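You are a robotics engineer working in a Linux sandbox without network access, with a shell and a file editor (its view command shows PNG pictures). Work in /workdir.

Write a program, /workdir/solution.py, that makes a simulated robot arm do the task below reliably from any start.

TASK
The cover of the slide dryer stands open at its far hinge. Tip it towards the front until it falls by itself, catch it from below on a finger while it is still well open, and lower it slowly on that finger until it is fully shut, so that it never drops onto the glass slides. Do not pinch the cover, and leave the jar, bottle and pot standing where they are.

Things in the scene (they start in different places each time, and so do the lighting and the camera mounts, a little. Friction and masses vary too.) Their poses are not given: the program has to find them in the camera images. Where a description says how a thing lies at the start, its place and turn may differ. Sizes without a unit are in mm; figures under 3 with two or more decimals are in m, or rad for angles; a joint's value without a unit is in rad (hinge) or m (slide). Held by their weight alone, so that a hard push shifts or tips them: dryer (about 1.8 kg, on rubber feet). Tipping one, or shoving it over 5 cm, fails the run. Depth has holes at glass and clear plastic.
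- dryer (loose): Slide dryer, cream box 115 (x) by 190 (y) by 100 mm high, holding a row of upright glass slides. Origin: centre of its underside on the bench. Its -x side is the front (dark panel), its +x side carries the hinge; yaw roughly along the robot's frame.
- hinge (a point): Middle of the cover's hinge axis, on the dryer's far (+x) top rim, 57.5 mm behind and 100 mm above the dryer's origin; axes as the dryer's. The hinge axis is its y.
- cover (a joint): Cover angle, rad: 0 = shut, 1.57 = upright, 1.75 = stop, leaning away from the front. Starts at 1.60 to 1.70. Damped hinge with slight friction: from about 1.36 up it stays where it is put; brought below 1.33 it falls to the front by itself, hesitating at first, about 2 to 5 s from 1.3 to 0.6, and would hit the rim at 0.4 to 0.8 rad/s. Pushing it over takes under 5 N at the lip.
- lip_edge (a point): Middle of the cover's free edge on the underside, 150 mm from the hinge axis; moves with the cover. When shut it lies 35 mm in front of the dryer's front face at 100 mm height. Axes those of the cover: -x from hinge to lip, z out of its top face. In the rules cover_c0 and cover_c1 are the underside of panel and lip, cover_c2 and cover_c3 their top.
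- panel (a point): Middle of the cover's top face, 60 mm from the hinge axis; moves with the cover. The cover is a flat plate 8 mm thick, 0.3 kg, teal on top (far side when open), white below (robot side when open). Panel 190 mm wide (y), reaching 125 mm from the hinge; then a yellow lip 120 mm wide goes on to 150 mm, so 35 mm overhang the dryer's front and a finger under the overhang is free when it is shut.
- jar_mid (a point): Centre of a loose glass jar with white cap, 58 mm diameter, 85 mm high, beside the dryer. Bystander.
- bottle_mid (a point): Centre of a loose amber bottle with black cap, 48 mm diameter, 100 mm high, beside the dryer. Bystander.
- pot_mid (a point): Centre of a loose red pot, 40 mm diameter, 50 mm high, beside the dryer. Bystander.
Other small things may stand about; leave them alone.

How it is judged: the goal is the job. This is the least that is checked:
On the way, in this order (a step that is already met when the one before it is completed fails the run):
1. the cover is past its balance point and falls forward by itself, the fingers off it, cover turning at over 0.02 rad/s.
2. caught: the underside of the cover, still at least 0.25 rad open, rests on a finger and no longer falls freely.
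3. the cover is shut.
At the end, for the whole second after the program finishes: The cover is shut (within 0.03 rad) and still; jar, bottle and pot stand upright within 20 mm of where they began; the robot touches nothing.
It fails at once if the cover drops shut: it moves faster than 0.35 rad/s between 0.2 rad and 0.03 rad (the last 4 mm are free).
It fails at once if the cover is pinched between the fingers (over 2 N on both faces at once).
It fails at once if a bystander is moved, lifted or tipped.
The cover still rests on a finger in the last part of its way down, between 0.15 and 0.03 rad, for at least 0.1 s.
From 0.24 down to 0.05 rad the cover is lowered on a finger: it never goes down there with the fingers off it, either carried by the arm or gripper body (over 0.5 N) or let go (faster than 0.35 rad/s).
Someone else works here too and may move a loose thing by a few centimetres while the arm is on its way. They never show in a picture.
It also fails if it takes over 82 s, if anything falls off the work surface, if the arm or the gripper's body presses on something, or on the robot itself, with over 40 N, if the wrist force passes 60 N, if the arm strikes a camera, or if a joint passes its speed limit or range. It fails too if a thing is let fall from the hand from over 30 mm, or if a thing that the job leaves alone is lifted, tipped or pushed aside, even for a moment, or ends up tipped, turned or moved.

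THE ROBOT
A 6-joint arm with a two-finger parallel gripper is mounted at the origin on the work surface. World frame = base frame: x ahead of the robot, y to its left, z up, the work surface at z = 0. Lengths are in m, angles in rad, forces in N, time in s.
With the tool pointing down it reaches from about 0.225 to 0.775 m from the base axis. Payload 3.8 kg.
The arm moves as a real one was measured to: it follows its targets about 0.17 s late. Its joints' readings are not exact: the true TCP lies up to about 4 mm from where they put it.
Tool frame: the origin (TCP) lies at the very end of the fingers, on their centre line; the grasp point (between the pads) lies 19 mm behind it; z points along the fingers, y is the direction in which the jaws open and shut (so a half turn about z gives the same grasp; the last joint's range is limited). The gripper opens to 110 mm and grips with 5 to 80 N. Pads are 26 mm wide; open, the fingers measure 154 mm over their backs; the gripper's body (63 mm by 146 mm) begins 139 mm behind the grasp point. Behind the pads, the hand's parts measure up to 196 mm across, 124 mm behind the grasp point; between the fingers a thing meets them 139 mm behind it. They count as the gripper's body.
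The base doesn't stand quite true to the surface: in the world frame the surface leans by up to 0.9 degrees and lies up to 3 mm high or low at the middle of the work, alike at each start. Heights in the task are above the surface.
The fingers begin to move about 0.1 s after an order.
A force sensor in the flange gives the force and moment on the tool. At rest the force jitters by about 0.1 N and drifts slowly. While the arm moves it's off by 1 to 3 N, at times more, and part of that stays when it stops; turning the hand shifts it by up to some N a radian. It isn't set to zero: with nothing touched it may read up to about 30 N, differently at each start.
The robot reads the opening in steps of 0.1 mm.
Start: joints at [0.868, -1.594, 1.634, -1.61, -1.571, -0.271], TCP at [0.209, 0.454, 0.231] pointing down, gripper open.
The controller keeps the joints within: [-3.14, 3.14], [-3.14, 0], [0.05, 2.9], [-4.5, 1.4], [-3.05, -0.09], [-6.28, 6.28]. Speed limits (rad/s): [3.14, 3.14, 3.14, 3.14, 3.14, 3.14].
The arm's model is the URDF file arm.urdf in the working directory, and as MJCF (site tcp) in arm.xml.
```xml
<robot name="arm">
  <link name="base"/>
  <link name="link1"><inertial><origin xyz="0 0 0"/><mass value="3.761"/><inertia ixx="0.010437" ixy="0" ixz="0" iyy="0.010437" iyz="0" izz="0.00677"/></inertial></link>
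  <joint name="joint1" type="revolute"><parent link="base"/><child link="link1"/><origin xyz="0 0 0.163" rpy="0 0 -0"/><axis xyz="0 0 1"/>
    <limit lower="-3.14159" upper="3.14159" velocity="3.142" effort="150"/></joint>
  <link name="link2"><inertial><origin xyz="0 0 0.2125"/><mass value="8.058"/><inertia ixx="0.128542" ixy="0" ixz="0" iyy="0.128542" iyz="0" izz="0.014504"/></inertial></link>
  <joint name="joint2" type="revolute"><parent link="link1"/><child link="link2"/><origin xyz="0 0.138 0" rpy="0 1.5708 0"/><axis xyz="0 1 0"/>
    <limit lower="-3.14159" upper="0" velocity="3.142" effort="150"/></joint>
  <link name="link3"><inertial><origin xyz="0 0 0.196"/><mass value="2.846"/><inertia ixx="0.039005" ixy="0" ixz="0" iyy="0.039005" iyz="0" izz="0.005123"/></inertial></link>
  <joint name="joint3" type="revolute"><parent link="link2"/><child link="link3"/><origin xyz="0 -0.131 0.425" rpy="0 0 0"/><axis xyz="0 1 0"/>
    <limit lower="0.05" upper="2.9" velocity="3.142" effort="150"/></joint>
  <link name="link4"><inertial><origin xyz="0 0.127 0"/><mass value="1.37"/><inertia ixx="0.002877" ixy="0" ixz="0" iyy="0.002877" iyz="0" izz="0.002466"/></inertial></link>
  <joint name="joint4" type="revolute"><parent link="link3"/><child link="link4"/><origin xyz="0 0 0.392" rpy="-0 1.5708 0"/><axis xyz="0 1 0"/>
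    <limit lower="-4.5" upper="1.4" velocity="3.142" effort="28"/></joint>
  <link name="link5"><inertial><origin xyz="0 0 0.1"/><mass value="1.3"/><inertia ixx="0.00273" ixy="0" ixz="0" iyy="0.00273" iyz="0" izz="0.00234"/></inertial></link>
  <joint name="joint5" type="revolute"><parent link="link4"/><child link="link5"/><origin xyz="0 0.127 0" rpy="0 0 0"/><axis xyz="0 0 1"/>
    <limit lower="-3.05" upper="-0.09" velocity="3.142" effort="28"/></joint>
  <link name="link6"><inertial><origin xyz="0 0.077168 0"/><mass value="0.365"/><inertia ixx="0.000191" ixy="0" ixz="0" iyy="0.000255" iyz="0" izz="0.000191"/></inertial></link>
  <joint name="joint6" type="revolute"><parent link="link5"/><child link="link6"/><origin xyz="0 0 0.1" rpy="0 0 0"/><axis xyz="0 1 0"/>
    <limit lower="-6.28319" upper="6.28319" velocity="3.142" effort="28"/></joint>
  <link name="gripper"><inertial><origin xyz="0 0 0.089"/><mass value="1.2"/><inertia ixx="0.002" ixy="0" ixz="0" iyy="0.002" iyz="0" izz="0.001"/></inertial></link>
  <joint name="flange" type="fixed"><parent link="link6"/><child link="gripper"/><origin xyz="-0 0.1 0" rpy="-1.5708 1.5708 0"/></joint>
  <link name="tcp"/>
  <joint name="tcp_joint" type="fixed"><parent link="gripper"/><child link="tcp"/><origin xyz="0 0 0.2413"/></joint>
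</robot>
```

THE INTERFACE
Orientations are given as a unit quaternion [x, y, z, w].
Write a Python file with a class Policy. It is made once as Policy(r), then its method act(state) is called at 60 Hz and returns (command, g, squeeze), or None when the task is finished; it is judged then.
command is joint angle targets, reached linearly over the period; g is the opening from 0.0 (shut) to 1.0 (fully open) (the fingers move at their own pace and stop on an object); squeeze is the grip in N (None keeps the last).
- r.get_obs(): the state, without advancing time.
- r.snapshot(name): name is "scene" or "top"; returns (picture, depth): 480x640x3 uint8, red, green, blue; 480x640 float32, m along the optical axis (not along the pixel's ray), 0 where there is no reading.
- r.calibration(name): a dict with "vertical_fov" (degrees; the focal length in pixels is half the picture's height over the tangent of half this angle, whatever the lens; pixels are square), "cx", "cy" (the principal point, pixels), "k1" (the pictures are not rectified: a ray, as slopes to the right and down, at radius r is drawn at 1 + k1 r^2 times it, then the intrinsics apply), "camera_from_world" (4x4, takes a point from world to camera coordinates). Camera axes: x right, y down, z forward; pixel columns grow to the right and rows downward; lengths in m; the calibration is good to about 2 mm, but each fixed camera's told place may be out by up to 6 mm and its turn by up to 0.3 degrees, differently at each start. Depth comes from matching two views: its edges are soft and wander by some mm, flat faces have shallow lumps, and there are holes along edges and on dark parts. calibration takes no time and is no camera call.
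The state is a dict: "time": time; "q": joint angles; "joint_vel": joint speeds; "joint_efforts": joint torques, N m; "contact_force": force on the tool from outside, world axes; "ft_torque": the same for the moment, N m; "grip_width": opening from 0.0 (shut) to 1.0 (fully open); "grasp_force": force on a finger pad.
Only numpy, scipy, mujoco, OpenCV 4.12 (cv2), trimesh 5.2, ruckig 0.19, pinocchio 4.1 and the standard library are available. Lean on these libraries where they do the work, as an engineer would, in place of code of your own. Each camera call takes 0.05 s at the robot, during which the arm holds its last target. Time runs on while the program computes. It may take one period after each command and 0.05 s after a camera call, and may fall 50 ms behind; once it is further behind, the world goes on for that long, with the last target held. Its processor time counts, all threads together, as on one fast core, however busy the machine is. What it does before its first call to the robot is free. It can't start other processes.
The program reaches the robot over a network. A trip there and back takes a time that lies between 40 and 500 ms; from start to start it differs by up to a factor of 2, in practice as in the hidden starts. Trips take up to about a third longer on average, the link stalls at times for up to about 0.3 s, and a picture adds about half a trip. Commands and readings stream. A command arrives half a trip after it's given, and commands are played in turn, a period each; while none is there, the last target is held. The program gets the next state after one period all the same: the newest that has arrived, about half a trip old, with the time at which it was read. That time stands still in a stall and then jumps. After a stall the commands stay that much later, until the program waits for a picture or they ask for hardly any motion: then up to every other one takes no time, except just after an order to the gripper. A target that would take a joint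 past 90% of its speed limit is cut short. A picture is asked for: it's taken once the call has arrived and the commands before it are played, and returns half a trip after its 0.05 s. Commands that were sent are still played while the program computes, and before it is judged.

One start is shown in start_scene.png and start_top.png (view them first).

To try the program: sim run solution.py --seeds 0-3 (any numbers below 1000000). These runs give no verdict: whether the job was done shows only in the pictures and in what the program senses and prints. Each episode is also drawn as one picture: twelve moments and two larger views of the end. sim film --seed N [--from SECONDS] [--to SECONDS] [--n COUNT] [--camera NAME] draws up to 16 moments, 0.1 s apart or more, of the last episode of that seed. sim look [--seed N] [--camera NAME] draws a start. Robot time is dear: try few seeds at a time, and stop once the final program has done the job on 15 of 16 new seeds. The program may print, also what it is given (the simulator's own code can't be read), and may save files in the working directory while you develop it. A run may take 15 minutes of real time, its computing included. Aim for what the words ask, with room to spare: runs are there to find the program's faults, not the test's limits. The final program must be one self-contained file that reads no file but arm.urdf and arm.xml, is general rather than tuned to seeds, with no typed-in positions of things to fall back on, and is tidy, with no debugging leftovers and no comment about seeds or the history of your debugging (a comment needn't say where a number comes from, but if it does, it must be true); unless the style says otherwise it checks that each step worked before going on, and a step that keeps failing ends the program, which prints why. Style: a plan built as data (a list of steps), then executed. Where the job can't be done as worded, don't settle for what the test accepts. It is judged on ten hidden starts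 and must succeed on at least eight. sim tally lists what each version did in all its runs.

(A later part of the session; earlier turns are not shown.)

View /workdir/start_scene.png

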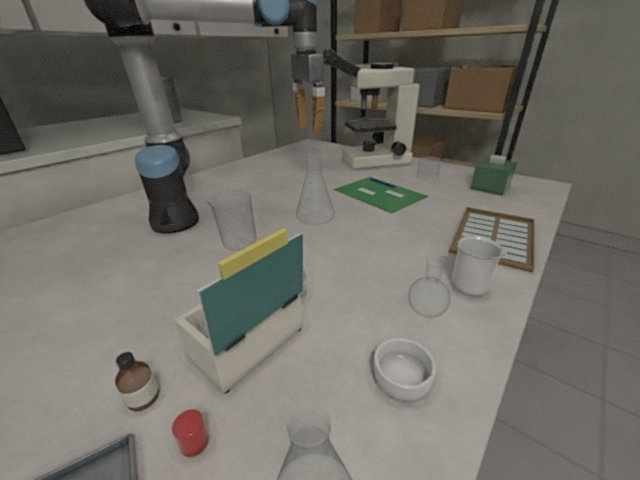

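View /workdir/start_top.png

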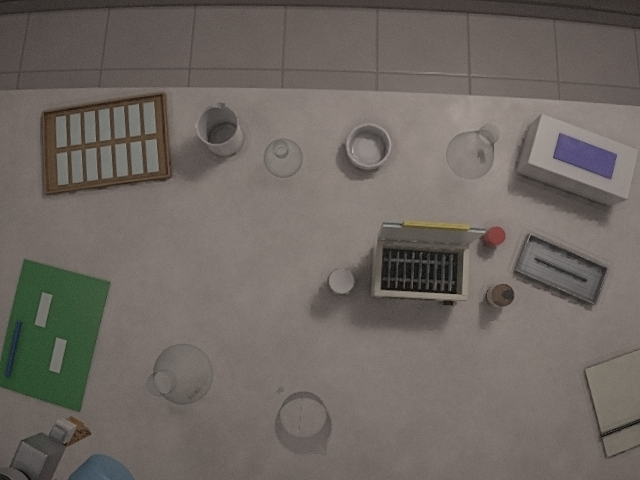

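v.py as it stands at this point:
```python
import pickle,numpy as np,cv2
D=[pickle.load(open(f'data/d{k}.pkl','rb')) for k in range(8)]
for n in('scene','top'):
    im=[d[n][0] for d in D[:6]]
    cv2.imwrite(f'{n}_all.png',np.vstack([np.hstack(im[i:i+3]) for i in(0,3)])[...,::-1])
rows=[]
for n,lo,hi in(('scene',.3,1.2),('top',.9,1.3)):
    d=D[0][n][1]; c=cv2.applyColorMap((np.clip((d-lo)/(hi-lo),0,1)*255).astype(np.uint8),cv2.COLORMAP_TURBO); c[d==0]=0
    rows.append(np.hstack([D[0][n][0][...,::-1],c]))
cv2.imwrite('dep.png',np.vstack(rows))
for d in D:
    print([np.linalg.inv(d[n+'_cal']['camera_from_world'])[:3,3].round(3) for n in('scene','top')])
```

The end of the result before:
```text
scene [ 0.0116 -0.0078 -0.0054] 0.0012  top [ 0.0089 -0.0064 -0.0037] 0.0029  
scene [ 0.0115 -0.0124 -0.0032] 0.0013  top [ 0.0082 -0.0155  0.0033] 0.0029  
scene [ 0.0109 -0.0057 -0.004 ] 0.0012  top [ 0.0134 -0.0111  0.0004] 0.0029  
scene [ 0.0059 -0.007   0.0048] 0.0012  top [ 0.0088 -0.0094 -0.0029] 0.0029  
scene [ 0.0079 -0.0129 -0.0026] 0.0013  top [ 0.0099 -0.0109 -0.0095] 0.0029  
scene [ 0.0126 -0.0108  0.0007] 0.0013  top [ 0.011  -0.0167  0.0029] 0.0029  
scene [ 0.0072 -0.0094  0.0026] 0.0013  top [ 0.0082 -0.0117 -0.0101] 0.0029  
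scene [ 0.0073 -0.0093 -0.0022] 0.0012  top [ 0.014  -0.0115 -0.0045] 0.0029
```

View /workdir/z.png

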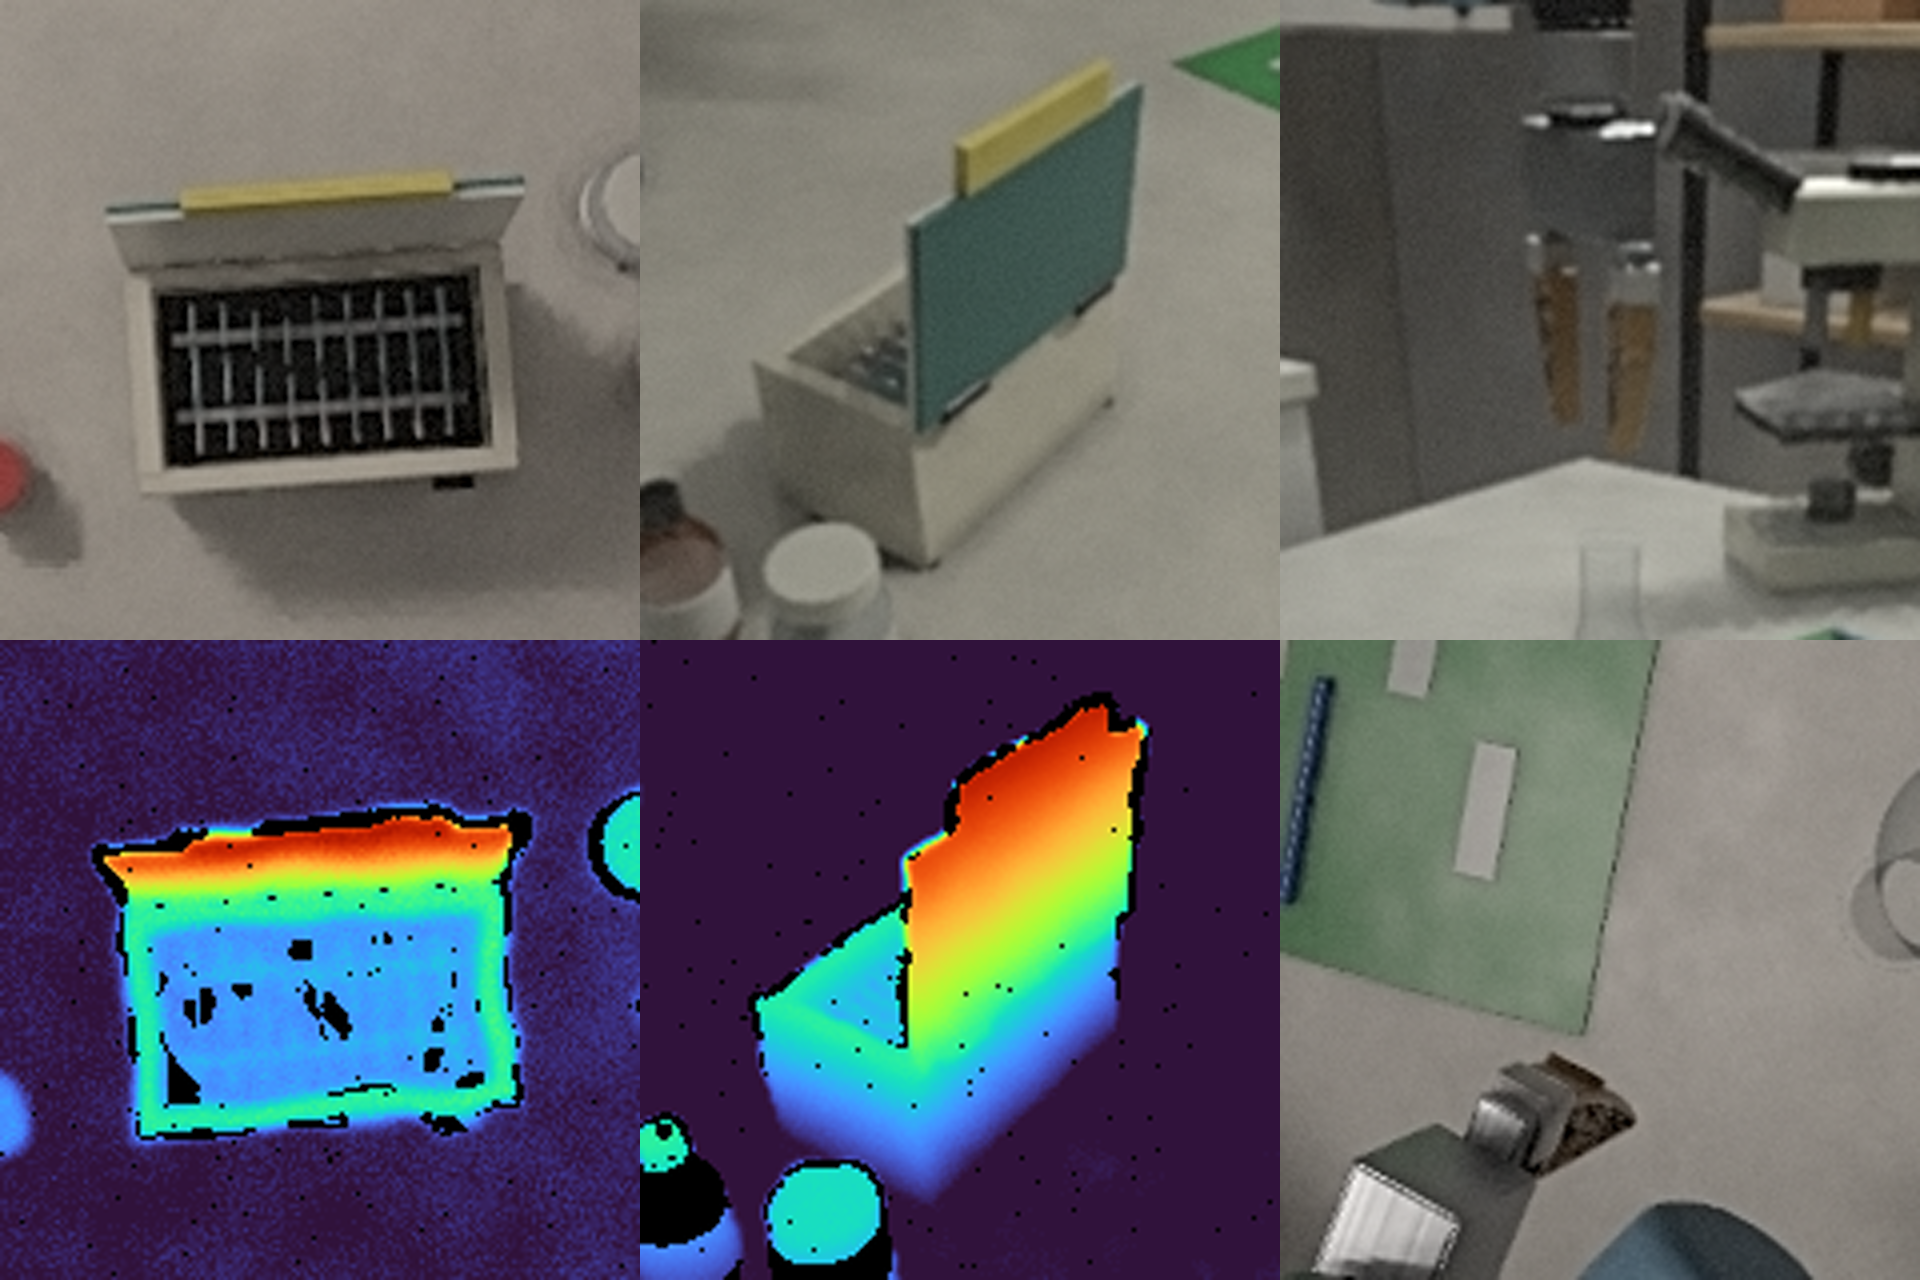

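```bash
cd /workdir; cat > v3.py <<'E'
import pickle,numpy as np,cv2
exec(open('v2.py').read().split("def col")[0])
for k,d in enumerate(D):
  for n in('scene','top'):
    P=hm(d,n);h=cv2.cvtColor(cv2.GaussianBlur(d[n][0],(3,3),0),cv2.COLOR_RGB2HSV)
    reg=(P[...,0]>.45)&(P[...,0]<.75)&(abs(P[...,1])<.3)&(d[n][1]>0)
    m=reg&(P[...,2]>.23)&(P[...,2]<.27)&(h[...,1]>80)&(h[...,0]<45)
    t=reg&(P[...,2]>.12)&(P[...,2]<.2)&(h[...,0]>50)&(h[...,1]>40)
    o=(P[...,2]>.23)&(P[...,2]<.33)&(abs(P[...,0]-.21)<.1)&(abs(P[...,1]-.45)<.1)&(h[...,1]>90)&(h[...,0]<45)
    b=reg&(P[...,2]>.07)&(P[...,2]<.1)
    pc=lambda m: np.percentile(h[m],[5,50,95],axis=0).T.astype(int).tolist() if m.sum()>5 else None
    print(k,n,'lip',pc(m),'teal',pc(t),'fing',pc(o),'box',pc(b))
# visual hull of glass from depth holes
def proj(c,P):
    T=c['camera_from_world'];p=P@T[:3,:3].T+T[:3,3];x=p[...,:2]/p[...,2:];x=x*(1+c['k1']*(x**2).sum(-1,keepdims=True));f=240/np.tan(np.radians(c['vertical_fov'])/2)
    return x*f+[c['cx'],c['cy']]
from scipy import ndimage as ni
G=np.stack(np.meshgrid(np.arange(.1,.5,.004),np.arange(-.4,.45,.004),np.arange(0,.3,.004),indexing='ij'),-1)
for k,d in enumerate(D):
    ok=True
    for n in('scene','top'):
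        hole=ni.binary_fill_holes(ni.binary_closing(ni.binary_opening(d[n][1]==0,iterations=1),iterations=3))
        uv=np.round(proj(d[n+'_cal'],G)).astype(int);ok=ok&hole[uv[...,1].clip(0,479),uv[...,0].clip(0,639)]
    L,N=ni.label(ok)
    for i in range(1,N+1):
        if (L==i).sum()>1000: print(k,G[L==i].min(0).round(3),G[L==i].max(0).round(3))
E
python v3.py
```

```text
0 scene lip [[31, 38, 40], [82, 94, 98], [81, 85, 87]] teal [[59, 65, 67], [44, 71, 89], [90, 95, 107]] fing [[15, 16, 18], [94, 116, 142], [61, 69, 83]] box [[18, 25, 83], [17, 28, 40], [61, 96, 141]]
0 top lip [[24, 25, 25], [97, 118, 121], [146, 161, 168]] teal None fing [[13, 15, 16], [92, 103, 121], [49, 60, 80]] box [[17, 20, 23], [28, 35, 47], [69, 128, 147]]
1 scene lip [[26, 26, 27], [90, 120, 128], [122, 137, 163]] teal [[78, 81, 82], [56, 68, 72], [78, 84, 88]] fing [[16, 17, 19], [101, 124, 142], [61, 93, 109]] box [[24, 26, 43], [21, 31, 38], [56, 110, 152]]
1 top lip [[23, 24, 25], [91, 114, 126], [89, 115, 163]] teal None fing [[14, 16, 16], [96, 116, 134], [41, 96, 101]] box [[18, 19, 21], [24, 32, 43], [58, 148, 162]]
2 scene lip [[25, 25, 26], [87, 122, 139], [89, 94, 148]] teal [[80, 83, 84], [48, 53, 71], [51, 59, 63]] fing [[16, 16, 17], [96, 119, 141], [60, 88, 93]] box [[18, 23, 45], [16, 27, 41], [41, 103, 152]]
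2 top lip [[23, 24, 24], [95, 119, 132], [84, 118, 128]] teal None fing [[11, 13, 15], [94, 109, 134], [24, 41, 74]] box [[9, 17, 20], [19, 32, 42], [54, 125, 134]]
3 scene lip [[26, 27, 27], [83, 98, 113], [94, 98, 137]] teal [[76, 79, 82], [41, 49, 63], [58, 65, 69]] fing [[16, 17, 19], [91, 98, 113], [66, 79, 92]] box [[23, 30, 38], [8, 24, 30], [78, 99, 153]]
3 top lip [[23, 24, 24], [86, 118, 124], [141, 151, 166]] teal None fing [[13, 15, 16], [96, 116, 132], [41, 64, 78]] box [[13, 18, 20], [22, 33, 44], [69, 157, 174]]
4 scene lip [[26, 26, 28], [87, 121, 145], [75, 82, 140]] teal [[73, 78, 82], [41, 47, 60], [51, 57, 62]] fing [[16, 17, 18], [101, 118, 144], [67, 75, 92]] box [[20, 24, 65], [13, 27, 37], [73, 102, 168]]
4 top lip [[24, 25, 25], [103, 123, 131], [109, 129, 137]] teal None fing [[13, 15, 16], [92, 105, 138], [24, 44, 57]] box [[13, 19, 23], [17, 30, 37], [63, 130, 144]]
5 scene lip [[25, 25, 26], [83, 98, 120], [84, 91, 152]] teal [[76, 79, 81], [42, 46, 52], [55, 59, 62]] fing [[15, 16, 17], [93, 115, 139], [70, 83, 107]] box [[18, 23, 30], [17, 28, 39], [73, 110, 213]]
5 top lip [[23, 24, 24], [86, 106, 113], [138, 143, 148]] teal None fing [[14, 14, 15], [95, 110, 135], [51, 79, 93]] box [[12, 18, 20], [22, 31, 42], [72, 140, 152]]
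6 scene lip [[24, 25, 25], [84, 106, 124], [91, 96, 152]] teal [[78, 79, 81], [41, 43, 48], [58, 60, 63]] fing [[15, 16, 16], [92, 112, 135], [68, 81, 109]] box [[15, 20, 30], [16, 32, 39], [71, 98, 160]]
6 top lip [[23, 24, 24], [89, 119, 126], [145, 150, 158]] teal None fing [[14, 14, 15], [94, 111, 133], [63, 102, 120]] box [[12, 18, 19], [22, 34, 41], [91, 153, 170]]
7 scene lip [[26, 26, 27], [88, 114, 127], [130, 136, 150]] teal [[79, 83, 84], [56, 71, 80], [80, 85, 88]] fing [[16, 17, 17], [92, 106, 119], [65, 99, 109]] box [[19, 24, 48], [14, 29, 36], [60, 107, 149]]
7 top lip [[23, 24, 24], [98, 116, 138], [85, 116, 165]] teal None fing [[13, 14, 15], [96, 112, 139], [39, 56, 102]] box [[8, 16, 19], [18, 32, 45], [56, 106, 156]]
0 [ 0.184 -0.008  0.   ] [0.34  0.116 0.176]
2 [ 0.196 -0.016  0.   ] [0.348 0.104 0.188]
2 [0.292 0.212 0.   ] [0.432 0.392 0.244]
2 [0.332 0.2   0.252] [0.436 0.32  0.296]
3 [ 0.192 -0.012  0.   ] [0.348 0.108 0.2  ]
3 [0.292 0.204 0.   ] [0.432 0.4   0.252]
3 [0.336 0.188 0.268] [0.424 0.316 0.296]
4 [ 0.188 -0.016  0.   ] [0.344 0.104 0.188]
4 [0.288 0.212 0.   ] [0.428 0.392 0.244]
4 [0.328 0.196 0.248] [0.428 0.32  0.296]
5 [ 0.184 -0.016  0.   ] [0.348 0.104 0.192]
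5 [0.284 0.204 0.   ] [0.428 0.392 0.248]
5 [0.328 0.184 0.252] [0.432 0.316 0.296]
6 [ 0.188 -0.012  0.   ] [0.34  0.108 0.192]
6 [0.284 0.208 0.   ] [0.424 0.396 0.248]
6 [0.324 0.192 0.26 ] [0.424 0.316 0.296]
7 [ 0.188 -0.016  0.   ] [0.344 0.104 0.188]
```

```bash
cd /workdir; cat > perc.py <<'E'
from dataclasses import dataclass, replace
import cv2
import numpy as np
from scipy.optimize import least_squares
from scipy.spatial.transform import Rotation

# Dryer geometry, m. The hinge frame has its origin in the middle of the hinge
# axis, x away from the dryer's front, y along the axis and z up.
BOX_DEPTH, BOX_WIDTH, BOX_HEIGHT = 0.115, 0.190, 0.100
PANEL_REACH, LIP_REACH, LIP_WIDTH, PLATE = 0.125, 0.150, 0.120, 0.008

# Boxes as (lowest corner, highest corner): the body in the hinge frame, the rest in the cover's.
BODY = np.array([[-BOX_DEPTH, -BOX_WIDTH / 2, -BOX_HEIGHT], [0, BOX_WIDTH / 2, 0]])
PANEL = np.array([[-PANEL_REACH, -BOX_WIDTH / 2, 0], [0, BOX_WIDTH / 2, PLATE]])
PANEL_TOP = np.array([[-PANEL_REACH, -BOX_WIDTH / 2, PLATE / 2], [0, BOX_WIDTH / 2, PLATE]])
LIP = np.array([[-LIP_REACH, -LIP_WIDTH / 2, 0], [-PANEL_REACH, LIP_WIDTH / 2, PLATE]])


class StepFailed(Exception):
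    """A step did not achieve its aim; the message says why."""


def rot(axis, angle):
    return Rotation.from_euler(axis, angle).as_matrix()


@dataclass(frozen=True)
class Dryer:
    """Pose of the dryer and its cover in the world."""
    hinge: np.ndarray
    up: np.ndarray
    yaw: float
    angle: float

    @property
    def axes(self):
        lean = Rotation.from_rotvec(np.cross([0, 0, 1], self.up)).as_matrix()
        return lean @ rot("z", self.yaw)

    @property
    def cover_axes(self):
        return self.axes @ rot("y", self.angle)


class View:
    """One picture, as a point cloud with colour masks and the bench's plane."""

    def __init__(self, robot, name):
        picture, depth = robot.snapshot(name)
        cal = robot.calibration(name)
        self.focal = depth.shape[0] / 2 / np.tan(np.radians(cal["vertical_fov"]) / 2)
        self.matrix = np.array([[self.focal, 0, cal["cx"]], [0, self.focal, cal["cy"]], [0, 0, 1]])
        self.lens = np.array([cal["k1"], 0, 0, 0])
        to_camera = np.asarray(cal["camera_from_world"])
        self.rotation = to_camera[:3, :3]
        self.eye = -self.rotation.T @ to_camera[:3, 3]

        rows, cols = np.nonzero(depth[::2, ::2] > 0)
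        self.pixels = 2 * np.c_[cols, rows]
        rays = np.c_[self.slopes(self.pixels), np.ones(len(rows))]
        self.points = self.eye + (rays * depth[2 * rows, 2 * cols, None]) @ self.rotation
        self.fit_bench()

        hue, saturation, value = cv2.split(cv2.cvtColor(cv2.GaussianBlur(picture, (3, 3), 0), cv2.COLOR_RGB2HSV))
        self.yellow = (hue >= 21) & (hue <= 42) & (saturation > 72) & (value > 40)
        self.teal = (hue >= 58) & (hue <= 100) & (saturation > 28) & (value > 25)

    def slopes(self, pixels):
        pixels = np.asarray(pixels, float).reshape(-1, 1, 2)
        return cv2.undistortPoints(pixels, self.matrix, self.lens).reshape(-1, 2)

    def project(self, points):
        local = (points - self.eye) @ self.rotation.T
        return local[:, :2] / local[:, 2:]

    def fit_bench(self):
        x, y, z = self.points.T
        flat = self.points[(abs(z) < 0.025) & (x > 0.25) & (x < 0.85) & (abs(y) < 0.4)][::4]
        if len(flat) < 200:
            raise StepFailed("the bench is not in view")
        for _ in range(4):
            design = np.c_[flat[:, :2], np.ones(len(flat))]
            self.bench = np.linalg.lstsq(design, flat[:, 2], rcond=None)[0]
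            error = flat[:, 2] - design @ self.bench
            flat = flat[abs(error) < 2.5 * error.std()]
        up = np.r_[-self.bench[:2], 1]
        self.up = up / np.linalg.norm(up)
        self.heights = z - self.points[:, :2] @ self.bench[:2] - self.bench[2]

    def standing(self, x, y, yaw, angle):
        """The dryer with its hinge above (x, y), standing on the bench as this camera sees it."""
        return Dryer(np.array([x, y, self.bench @ [x, y, 1] + BOX_HEIGHT]), self.up, yaw, angle)

    def outline(self, mask, box, dryer, reach):
        """Edge points, as slopes, of those patches of the mask that lie near the box's image."""
        contours, _ = cv2.findContours(mask.astype(np.uint8), cv2.RETR_EXTERNAL, cv2.CHAIN_APPROX_NONE)
        edges = [self.slopes(c) for c in contours if len(c) > 25]
        edges = np.vstack(edges + [np.empty((0, 2))])
        return edges[abs(self.outline_error(edges, box, dryer)) < reach]

    def outline_error(self, edge, box, dryer):
        """Signed distance, in m at the cover, of edge points from the image of one of its boxes."""
        corners = np.array(np.meshgrid(*box.T)).reshape(3, -1).T @ dryer.cover_axes.T + dryer.hinge
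        image = self.project(corners)
        hull = image[cv2.convexHull(image.astype(np.float32), returnPoints=False).ravel()]
        sides = np.roll(hull, -1, axis=0) - hull
        normals = np.c_[sides[:, 1], -sides[:, 0]] / np.linalg.norm(sides, axis=1)[:, None]
        distance = (edge @ normals.T - (hull * normals).sum(1)).max(1)
        # Contours run through the outermost pixels, half a pixel inside the true edge.
        return (distance + 0.5 / self.focal) * np.linalg.norm(corners.mean(0) - self.eye)


def box_distance(points, box):
    excess = np.maximum(box[0] - points, points - box[1])
    return np.linalg.norm(np.maximum(excess, 0), axis=1) + np.minimum(excess.max(1), 0)


def surface_error(points, dryer):
    """Signed distance of points from the dryer's outer surface."""
    local = points - dryer.hinge
    on_cover = local @ dryer.cover_axes
    return np.min([box_distance(local @ dryer.axes, BODY),
                   box_distance(on_cover, PANEL), box_distance(on_cover, LIP)], axis=0)


def find_open_lip(view):
    """A first guess at the open dryer, from the yellow patch at the raised lip's height."""
    high = abs(view.heights - (BOX_HEIGHT + PANEL_REACH)) < 0.05
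    _, labels = cv2.connectedComponents(cv2.dilate(view.yellow.astype(np.uint8), np.ones((3, 3))))
    label = labels[view.pixels[:, 1], view.pixels[:, 0]]
    votes = np.bincount(label[high & (label > 0)], minlength=1)
    lip_height = BOX_HEIGHT + LIP_REACH - 0.005
    for patch in np.argsort(-votes)[:min(4, np.count_nonzero(votes))]:
        slopes = view.slopes(np.argwhere((labels == patch) & view.yellow)[:, ::-1])
        rays = np.c_[slopes, np.ones(len(slopes))] @ view.rotation
        points = view.eye[:2] + rays[:, :2] * ((lip_height - view.eye[2]) / rays[:, 2:])
        middle = points.mean(0)
        along = np.linalg.svd(points - middle, full_matrices=False)[2][0]
        if abs(np.ptp(points @ along) - LIP_WIDTH) < 0.025:
            yaw, angle = np.arctan(-along[0] / along[1]), 1.65
            behind = -LIP_REACH * np.cos(angle) + PLATE / 2
            return view.standing(*(middle - behind * np.array([np.cos(yaw), np.sin(yaw)])), yaw, angle)
    raise StepFailed("no raised yellow lip in the top picture")


def fit_from_above(view, guess):
    """The dryer's place and yaw from the lip's outline, at the guess's cover angle."""
    pose = np.r_[guess.hinge[:2], guess.yaw]
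    for reach in (0.015, 0.005):
        edge = view.outline(view.yellow, LIP, view.standing(*pose, guess.angle), reach)
        if len(edge) < 40:
            raise StepFailed("too little of the lip in the top picture")
        pose = least_squares(lambda p: view.outline_error(edge, LIP, view.standing(*p, guess.angle)),
                             pose, loss="soft_l1", f_scale=0.001, x_scale=[1, 1, 10]).x
    return view.standing(*pose, guess.angle)


def fit_from_side(view, guess):
    """The dryer's pose and cover angle from depth and from the teal and yellow outlines.

    Also returns how many depth points and outline points agree with the result."""
    pose = np.r_[guess.hinge[:2], guess.yaw, guess.angle]
    near = (np.linalg.norm(view.points - guess.hinge, axis=1) < 0.25) & (view.heights > 0.015)
    cloud = view.points[near]
    for reach in (0.04, 0.015, 0.006):
        dryer = view.standing(*pose)
        points = cloud[abs(surface_error(cloud, dryer)) < reach]
        points = points[::1 + len(points) // 1000]
        lip = view.outline(view.yellow, LIP, dryer, reach)
        panel = view.outline(view.teal, PANEL_TOP, dryer, reach)

        def errors(p):
            trial = view.standing(*p)
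            return np.r_[surface_error(points, trial), view.outline_error(lip, LIP, trial),
                         view.outline_error(panel, PANEL_TOP, trial)]

        if len(points) < 100:
            raise StepFailed("too little of the dryer in the scene picture")
        pose = least_squares(errors, pose, loss="cauchy", f_scale=reach / 4,
                             x_scale=[1, 1, 10, 10], max_nfev=15, ftol=1e-4).x
    e=errors(pose); n=len(points); m=len(lip)
    return view.standing(*pose), [(len(x),round(float((abs(x)<.003).mean()),2)) for x in (e[:n],e[n:n+m],e[n+m:])]
E
cat > t1.py <<'E'
import pickle,time,glob
from perc import *
class R:
    def __init__(s,d,suf=''): s.d=d;s.suf=suf
    def snapshot(s,n): return s.d[n+s.suf]
    def calibration(s,n): return s.d[n+'_cal']
def draw(im,v,dr,S=4,W=200):
    c=v.project(dr.hinge[None]+[-.04,0,.02])[0]*v.focal+v.matrix[:2,2];o=np.clip((c-W/2).astype(int),0,[640-W,480-W])
    im=cv2.resize(im[o[1]:o[1]+W,o[0]:o[0]+W],None,fx=S,fy=S,interpolation=cv2.INTER_CUBIC)[...,::-1].copy()
    for b,A in((BODY,dr.axes),(PANEL,dr.cover_axes),(LIP,dr.cover_axes)):
        L=np.array(np.meshgrid(*b.T)).reshape(3,-1).T;p=v.project(L@A.T+dr.hinge);p=p*(1+v.lens[0]*(p**2).sum(1,keepdims=True))*v.focal+v.matrix[:2,2];p=((p-o+.5)*S).astype(int)
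        for i in range(8):
            for j in range(i):
                if (L[i]!=L[j]).sum()==1: cv2.line(im,tuple(p[i].tolist()),tuple(p[j].tolist()),(0,0,255),1)
    return im
if __name__=='__main__':
  ims=[]
  for k in range(8):
    d=pickle.load(open(f'data/d{k}.pkl','rb'))
    for suf in('','2'):
        t=time.process_time();top=View(R(d,suf),'top');sc=View(R(d,suf),'scene');g=find_open_lip(top)
        s,q=fit_from_side(sc,g);a=fit_from_above(top,replace(g,angle=s.angle))
        print(k,s.hinge.round(4),round(s.yaw,3),round(s.angle,3),'top-scene',((a.hinge-s.hinge)*1e3).round(1),round(a.yaw-s.yaw,3),q,round(time.process_time()-t,2))
    ims.append(np.vstack([draw(d['scene'][0],sc,s,3,160),draw(d['top'][0],top,a,3,160)]))
    def tri(p,q):
        A=[];b=[]
        for v,x in((sc,p),(top,q)):
            r=np.r_[v.slopes(x)[0],1]@v.rotation;r/=np.linalg.norm(r);M=np.eye(3)-np.outer(r,r);A.append(M);b.append(M@v.eye)
        return np.linalg.lstsq(np.vstack(A),np.hstack(b),rcond=None)[0]
    if k==0: print('jug',tri([228,199],[306,424]))
    if k==3: print('flask',tri([312,149],[152,390]))
  cv2.imwrite('z.png',np.hstack(ims[:4]))
E
python t1.py
```

View /workdir/z.png

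```text
0 [0.6299 0.1723 0.0942] 0.361 1.613 top-scene [-3.6  8.5  1.7] 0.023 [(570, 0.9), (0, nan), (31, 0.58)] 0.1
0 [0.6292 0.1724 0.0941] 0.368 1.609 top-scene [-2.3  8.5  2.1] 0.015 [(566, 0.93), (0, nan), (31, 0.55)] 0.09
jug [0.27673049 0.0477034  0.13373404]
1 [ 0.571  -0.0258  0.0974] 0.1 1.674 top-scene [ 1.7 -5.6  6.6] -0.003 [(729, 0.98), (94, 1.0), (182, 0.8)] 0.06
1 [ 0.5712 -0.0256  0.0973] 0.103 1.681 top-scene [ 2.6 -5.7  6.5] -0.009 [(730, 0.95), (93, 1.0), (175, 0.83)] 0.06
2 [ 0.6212 -0.0709  0.0971] -0.164 1.671 top-scene [ 9.4 -3.7  5.2] -0.004 [(988, 0.98), (126, 0.9), (249, 0.58)] 0.07
2 [ 0.6212 -0.0708  0.0972] -0.163 1.672 top-scene [ 9.3 -3.8  5.2] -0.003 [(990, 0.98), (126, 0.92), (248, 0.61)] 0.07
3 [ 0.6069 -0.142   0.1061] -0.348 1.662 top-scene [ 6.4  0.3 -7.1] -0.001 [(792, 0.97), (151, 0.55), (286, 0.51)] 0.07
3 [ 0.6068 -0.1419  0.1061] -0.351 1.662 top-scene [ 6.5  0.3 -7. ] 0.001 [(792, 0.98), (150, 0.57), (281, 0.54)] 0.06
flask [0.35635448 0.30050252 0.2077524 ]
4 [0.6841 0.0741 0.0976] -0.083 1.657 top-scene [ 1.8 -0.9 -6.2] -0.012 [(681, 0.98), (88, 0.73), (181, 0.51)] 0.06
4 [0.6841 0.0739 0.0974] -0.086 1.658 top-scene [ 1.6 -0.9 -6.1] -0.009 [(681, 0.97), (102, 0.66), (174, 0.54)] 0.06
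5 [ 0.6788 -0.106   0.1034] -0.194 1.629 top-scene [-3.1 -4.1  2.7] -0.008 [(760, 0.98), (132, 0.61), (142, 0.69)] 0.1
5 [ 0.679  -0.1059  0.1034] -0.196 1.625 top-scene [-2.9 -4.4  2.6] -0.007 [(761, 0.97), (133, 0.65), (137, 0.69)] 0.1
6 [ 0.6394 -0.0083  0.1033] -0.249 1.696 top-scene [  1.6  -2.  -12.3] -0.006 [(923, 0.98), (119, 0.9), (135, 0.24)] 0.06
6 [ 0.6392 -0.0082  0.1033] -0.247 1.706 top-scene [  1.7  -1.9 -12.4] -0.012 [(926, 0.97), (120, 0.88), (131, 0.24)] 0.06
7 [0.6234 0.1425 0.097 ] -0.22 1.687 top-scene [ 4.  -7.3 -1.8] -0.002 [(654, 0.96), (92, 0.95), (176, 0.71)] 0.06
7 [0.623  0.1423 0.0968] -0.22 1.743 top-scene [ 1.9 -6.6 -1.7] 0.006 [(641, 0.95), (92, 0.74), (172, 0.7)] 0.06
/workdir/perc.py:182: RuntimeWarning: Mean of empty slice.
  return view.standing(*pose), [(len(x),round(float((abs(x)<.003).mean()),2)) for x in (e[:n],e[n:n+m],e[n+m:])]
numpy/_core/_methods.py:144: RuntimeWarning: invalid value encountered in scalar divide
  ret = ret.dtype.type(ret / rcount)
```

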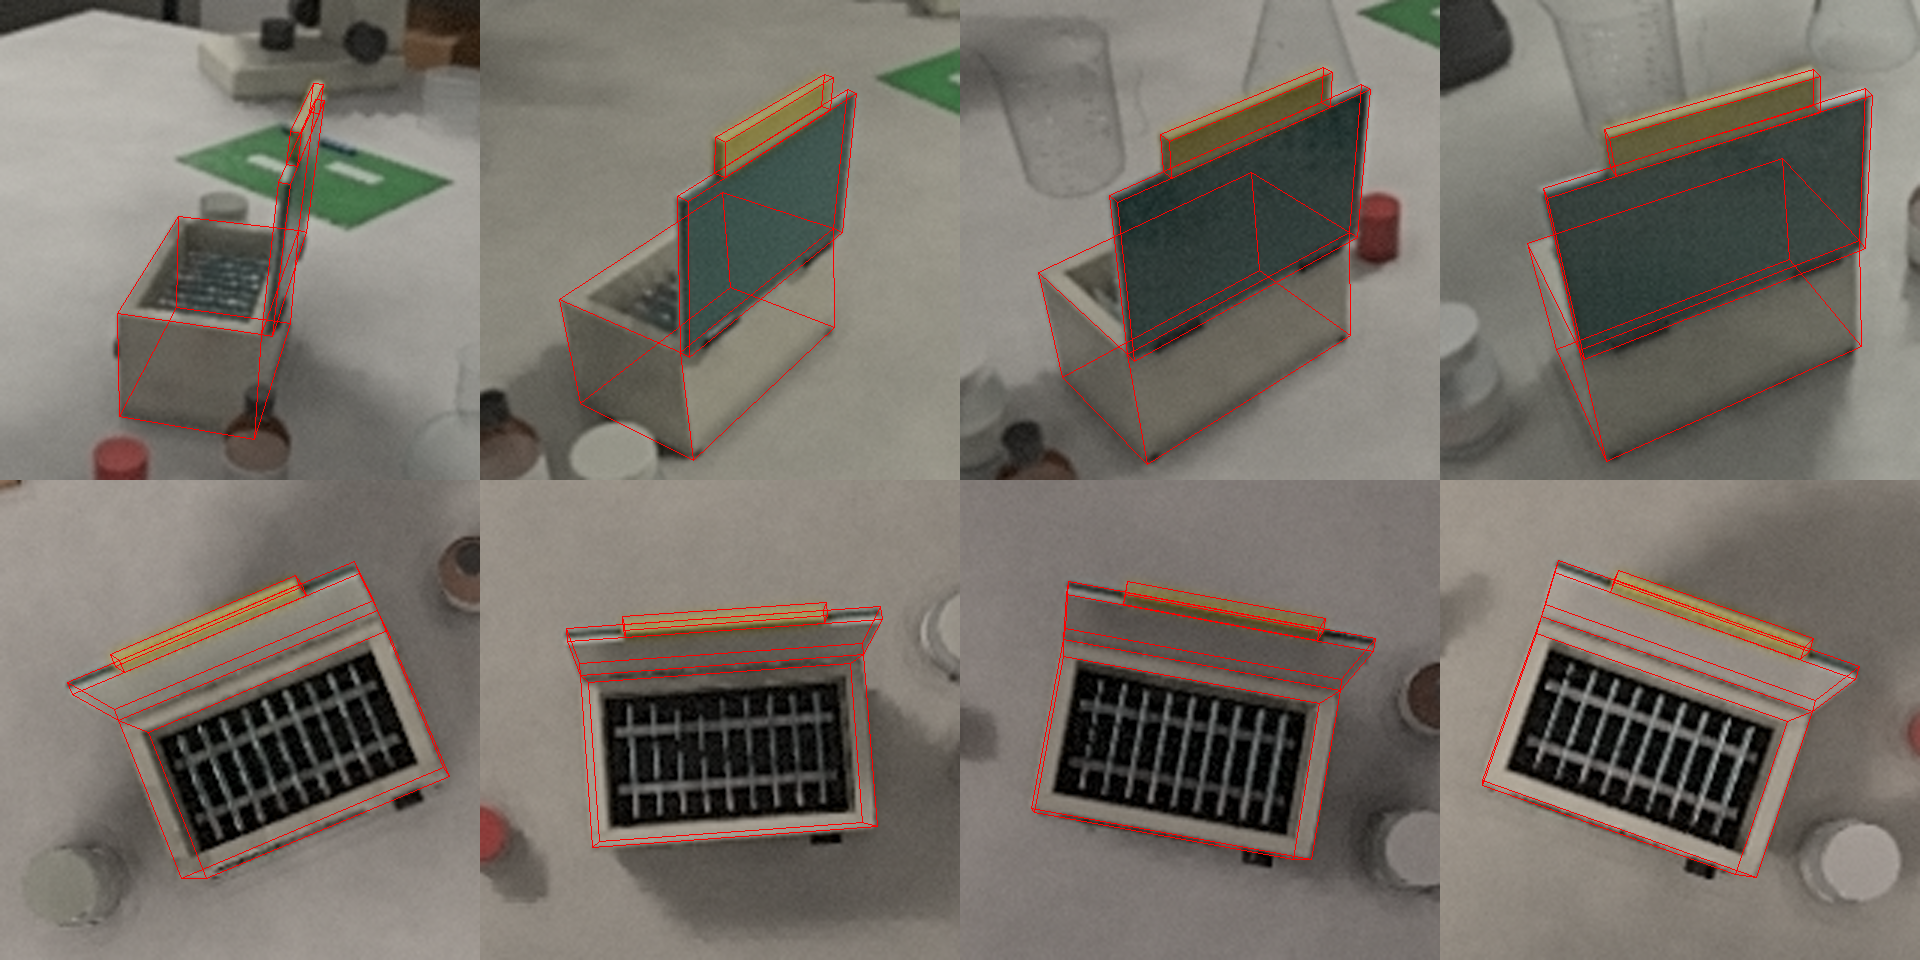

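```bash
cd /workdir; cat > t2.py <<'E'
from t1 import *
ims=[]
for k in (0,3,5,6,7):
    d=pickle.load(open(f'data/d{k}.pkl','rb'));top=View(R(d),'top');sc=View(R(d,'2'),'scene');g=find_open_lip(top)
    c=sc.project(g.hinge[None]+[0,0,.04])[0]*sc.focal+sc.matrix[:2,2];o=(c-64).astype(int);sl=np.s_[o[1]:o[1]+128,o[0]:o[0]+128]
    im=d['scene2'][0];m=im.copy();m[sc.yellow]=[255,255,0];m[sc.teal]=[0,255,255]
    f=cv2.GaussianBlur(im,(3,3),0).astype(float);s=f.sum(2)+1
    t=(f[...,1]+f[...,2]-2*f[...,0])/s; y=(f[...,1]+f[...,0]-2*f[...,2])/s
    T=cv2.applyColorMap(np.clip(t*500+128,0,255).astype(np.uint8),cv2.COLORMAP_TURBO)[...,::-1]
    print(k,np.median(t[sl][sc.teal[sl]]),np.median(t[sl]))
    ims.append(np.vstack([cv2.resize(x[sl],None,fx=3,fy=3,interpolation=0) for x in(im,m,T)]))
cv2.imwrite('z.png',np.hstack(ims)[...,::-1])
import mujoco
M=mujoco.MjModel.from_xml_path('arm.xml');Dt=mujoco.MjData(M)
def fk(q):
    Dt.qpos[:]=q;mujoco.mj_kinematics(M,Dt);return Dt.site_xpos[0].copy(),Dt.site_xmat[0].reshape(3,3).copy()
q0=np.array([0.868, -1.594, 1.634, -1.61, -1.571, -0.271]);print(fk(q0))
for al in(40,50,60):
  a=np.radians(al)
  for x,y,yaw in((.55,0,0),(.55,.15,.4),(.55,.15,-.4),(.55,-.15,.4),(.55,-.15,-.4),(.62,0,0),(.7,.15,-.4)):
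    Z=rot('z',yaw);d=Z@[np.cos(a),0,-np.sin(a)];n=Z@[np.sin(a),0,np.cos(a)];Rr=np.c_[np.cross(n,d),n,d]
    p=np.array([x,y,.1])+Z@[-.15,0,0]+.03*d+.04*n
    def e(q):
        P,Q=fk(q);return np.r_[P-p,.3*Rotation.from_matrix(Q@Rr.T).as_rotvec()]
    r=least_squares(e,[-.3,-1.8,2.3,-2.6,-1.4,-1.8]);fk(r.x)
    print(al,x,y,yaw,r.x.round(2),round(r.cost,6),Dt.xpos[4:7].round(2).tolist())
E
python t2.py
```

View /workdir/z.png

```text
0 0.12946998722860792 -0.022964509394572025
3 0.10112359550561797 -0.020202020202020204
5 0.0975609756097561 -0.03172315996523489
6 0.09411764705882353 -0.04484304932735426
7 0.1638655462184874 -0.033936651583710405
(array([0.20905881, 0.45400994, 0.23082812]), array([[-4.18506039e-01, -9.08213940e-01, -3.67382967e-04],
       [-9.08213636e-01,  4.18506200e-01, -7.43340634e-04],
       [ 8.28864375e-04,  2.25696757e-05, -9.99999656e-01]]))
40 0.55 0 0 [-0.8  -2.24  2.87 -2.89 -0.99  0.99] 0.0 [[0.04, -0.03, 0.27], [0.13, 0.06, 0.27], [0.19, 0.0, 0.33]]
40 0.55 0.15 0.4 [-0.63 -2.11  2.8  -2.81 -0.86  0.75] 0.0 [[0.07, -0.04, 0.28], [0.15, 0.06, 0.28], [0.22, 0.01, 0.33]]
40 0.55 0.15 -0.4 [ 0.55 -1.53  2.45 -3.1  -2.25 -3.98] 0.0 [[0.21, 0.14, 0.27], [0.15, 0.25, 0.27], [0.22, 0.29, 0.33]]
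40 0.55 -0.15 0.4 [-1.31 -1.75  2.39 -2.04 -0.71 -0.22] 0.0 [[0.07, -0.23, 0.35], [0.19, -0.2, 0.35], [0.22, -0.29, 0.33]]
40 0.55 -0.15 -0.4 [-0.71 -1.9   2.81 -3.33 -1.34 -4.92] 0.0 [[0.08, -0.06, 0.26], [0.17, 0.03, 0.26], [0.22, -0.01, 0.33]]
40 0.62 0 0 [-0.55 -1.75  2.71 -3.33 -1.16  1.2 ] 0.0 [[0.13, -0.07, 0.26], [0.2, 0.04, 0.26], [0.26, 0.0, 0.33]]
40 0.7 0.15 -0.4 [ 0.38 -1.28  2.16 -3.16 -2.14 -4.14] 0.0 [[0.34, 0.14, 0.27], [0.3, 0.26, 0.27], [0.37, 0.29, 0.33]]
50 0.55 0 0 [-0.62 -2.12  2.71 -2.76 -1.19  1.07] 0.0 [[0.09, -0.06, 0.31], [0.16, 0.05, 0.31], [0.23, 0.0, 0.36]]
50 0.55 0.15 0.4 [-0.45 -2.02  2.65 -2.7  -1.07  0.86] 0.0 [[0.12, -0.05, 0.32], [0.18, 0.06, 0.32], [0.26, 0.03, 0.36]]
50 0.55 0.15 -0.4 [ 0.46 -1.62  2.38 -2.84 -2.08 -3.99] 0.0 [[0.23, 0.12, 0.32], [0.18, 0.24, 0.32], [0.26, 0.27, 0.36]]
50 0.55 -0.15 0.4 [-1.19 -1.75  2.34 -2.14 -0.87 -0.02] 0.0 [[0.1, -0.23, 0.37], [0.22, -0.18, 0.37], [0.26, -0.27, 0.36]]
50 0.55 -0.15 -0.4 [-0.65 -1.94  2.66 -2.97 -1.41 -4.9 ] 0.0 [[0.12, -0.08, 0.3], [0.19, 0.02, 0.3], [0.26, -0.03, 0.36]]
50 0.62 0 0 [-0.46 -1.79  2.56 -2.99 -1.28  1.21] 0.0 [[0.17, -0.08, 0.3], [0.23, 0.04, 0.3], [0.3, 0.0, 0.36]]
50 0.7 0.15 -0.4 [ 0.32 -1.34  2.08 -2.88 -2.01 -4.12] 0.0 [[0.37, 0.13, 0.31], [0.33, 0.25, 0.31], [0.41, 0.27, 0.36]]
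60 0.55 0 0 [-0.5  -2.01  2.55 -2.59 -1.33  1.13] 0.0 [[0.14, -0.07, 0.34], [0.2, 0.04, 0.34], [0.28, 0.0, 0.39]]
60 0.55 0.15 0.4 [-0.31 -1.93  2.5  -2.55 -1.24  0.93] 0.0 [[0.17, -0.05, 0.35], [0.21, 0.07, 0.35], [0.3, 0.04, 0.39]]
60 0.55 0.15 -0.4 [ 0.36 -1.65  2.3  -2.61 -1.92 -4.03] 0.0 [[0.26, 0.1, 0.35], [0.21, 0.22, 0.35], [0.3, 0.26, 0.39]]
60 0.55 -0.15 0.4 [-1.05 -1.73  2.26 -2.18 -1.05  0.14] 0.0 [[0.14, -0.23, 0.38], [0.25, -0.17, 0.38], [0.3, -0.26, 0.39]]
60 0.55 -0.15 -0.4 [-0.6  -1.89  2.51 -2.7  -1.47 -4.89] 0.0 [[0.16, -0.1, 0.34], [0.23, 0.0, 0.34], [0.3, -0.04, 0.39]]
60 0.62 0 0 [-0.39 -1.75  2.41 -2.71 -1.38  1.23] 0.0 [[0.22, -0.08, 0.34], [0.27, 0.03, 0.34], [0.35, 0.0, 0.39]]
60 0.7 0.15 -0.4 [ 0.25 -1.35  1.98 -2.63 -1.88 -4.13] 0.0 [[0.39, 0.11, 0.35], [0.36, 0.23, 0.35], [0.45, 0.26, 0.39]]
```

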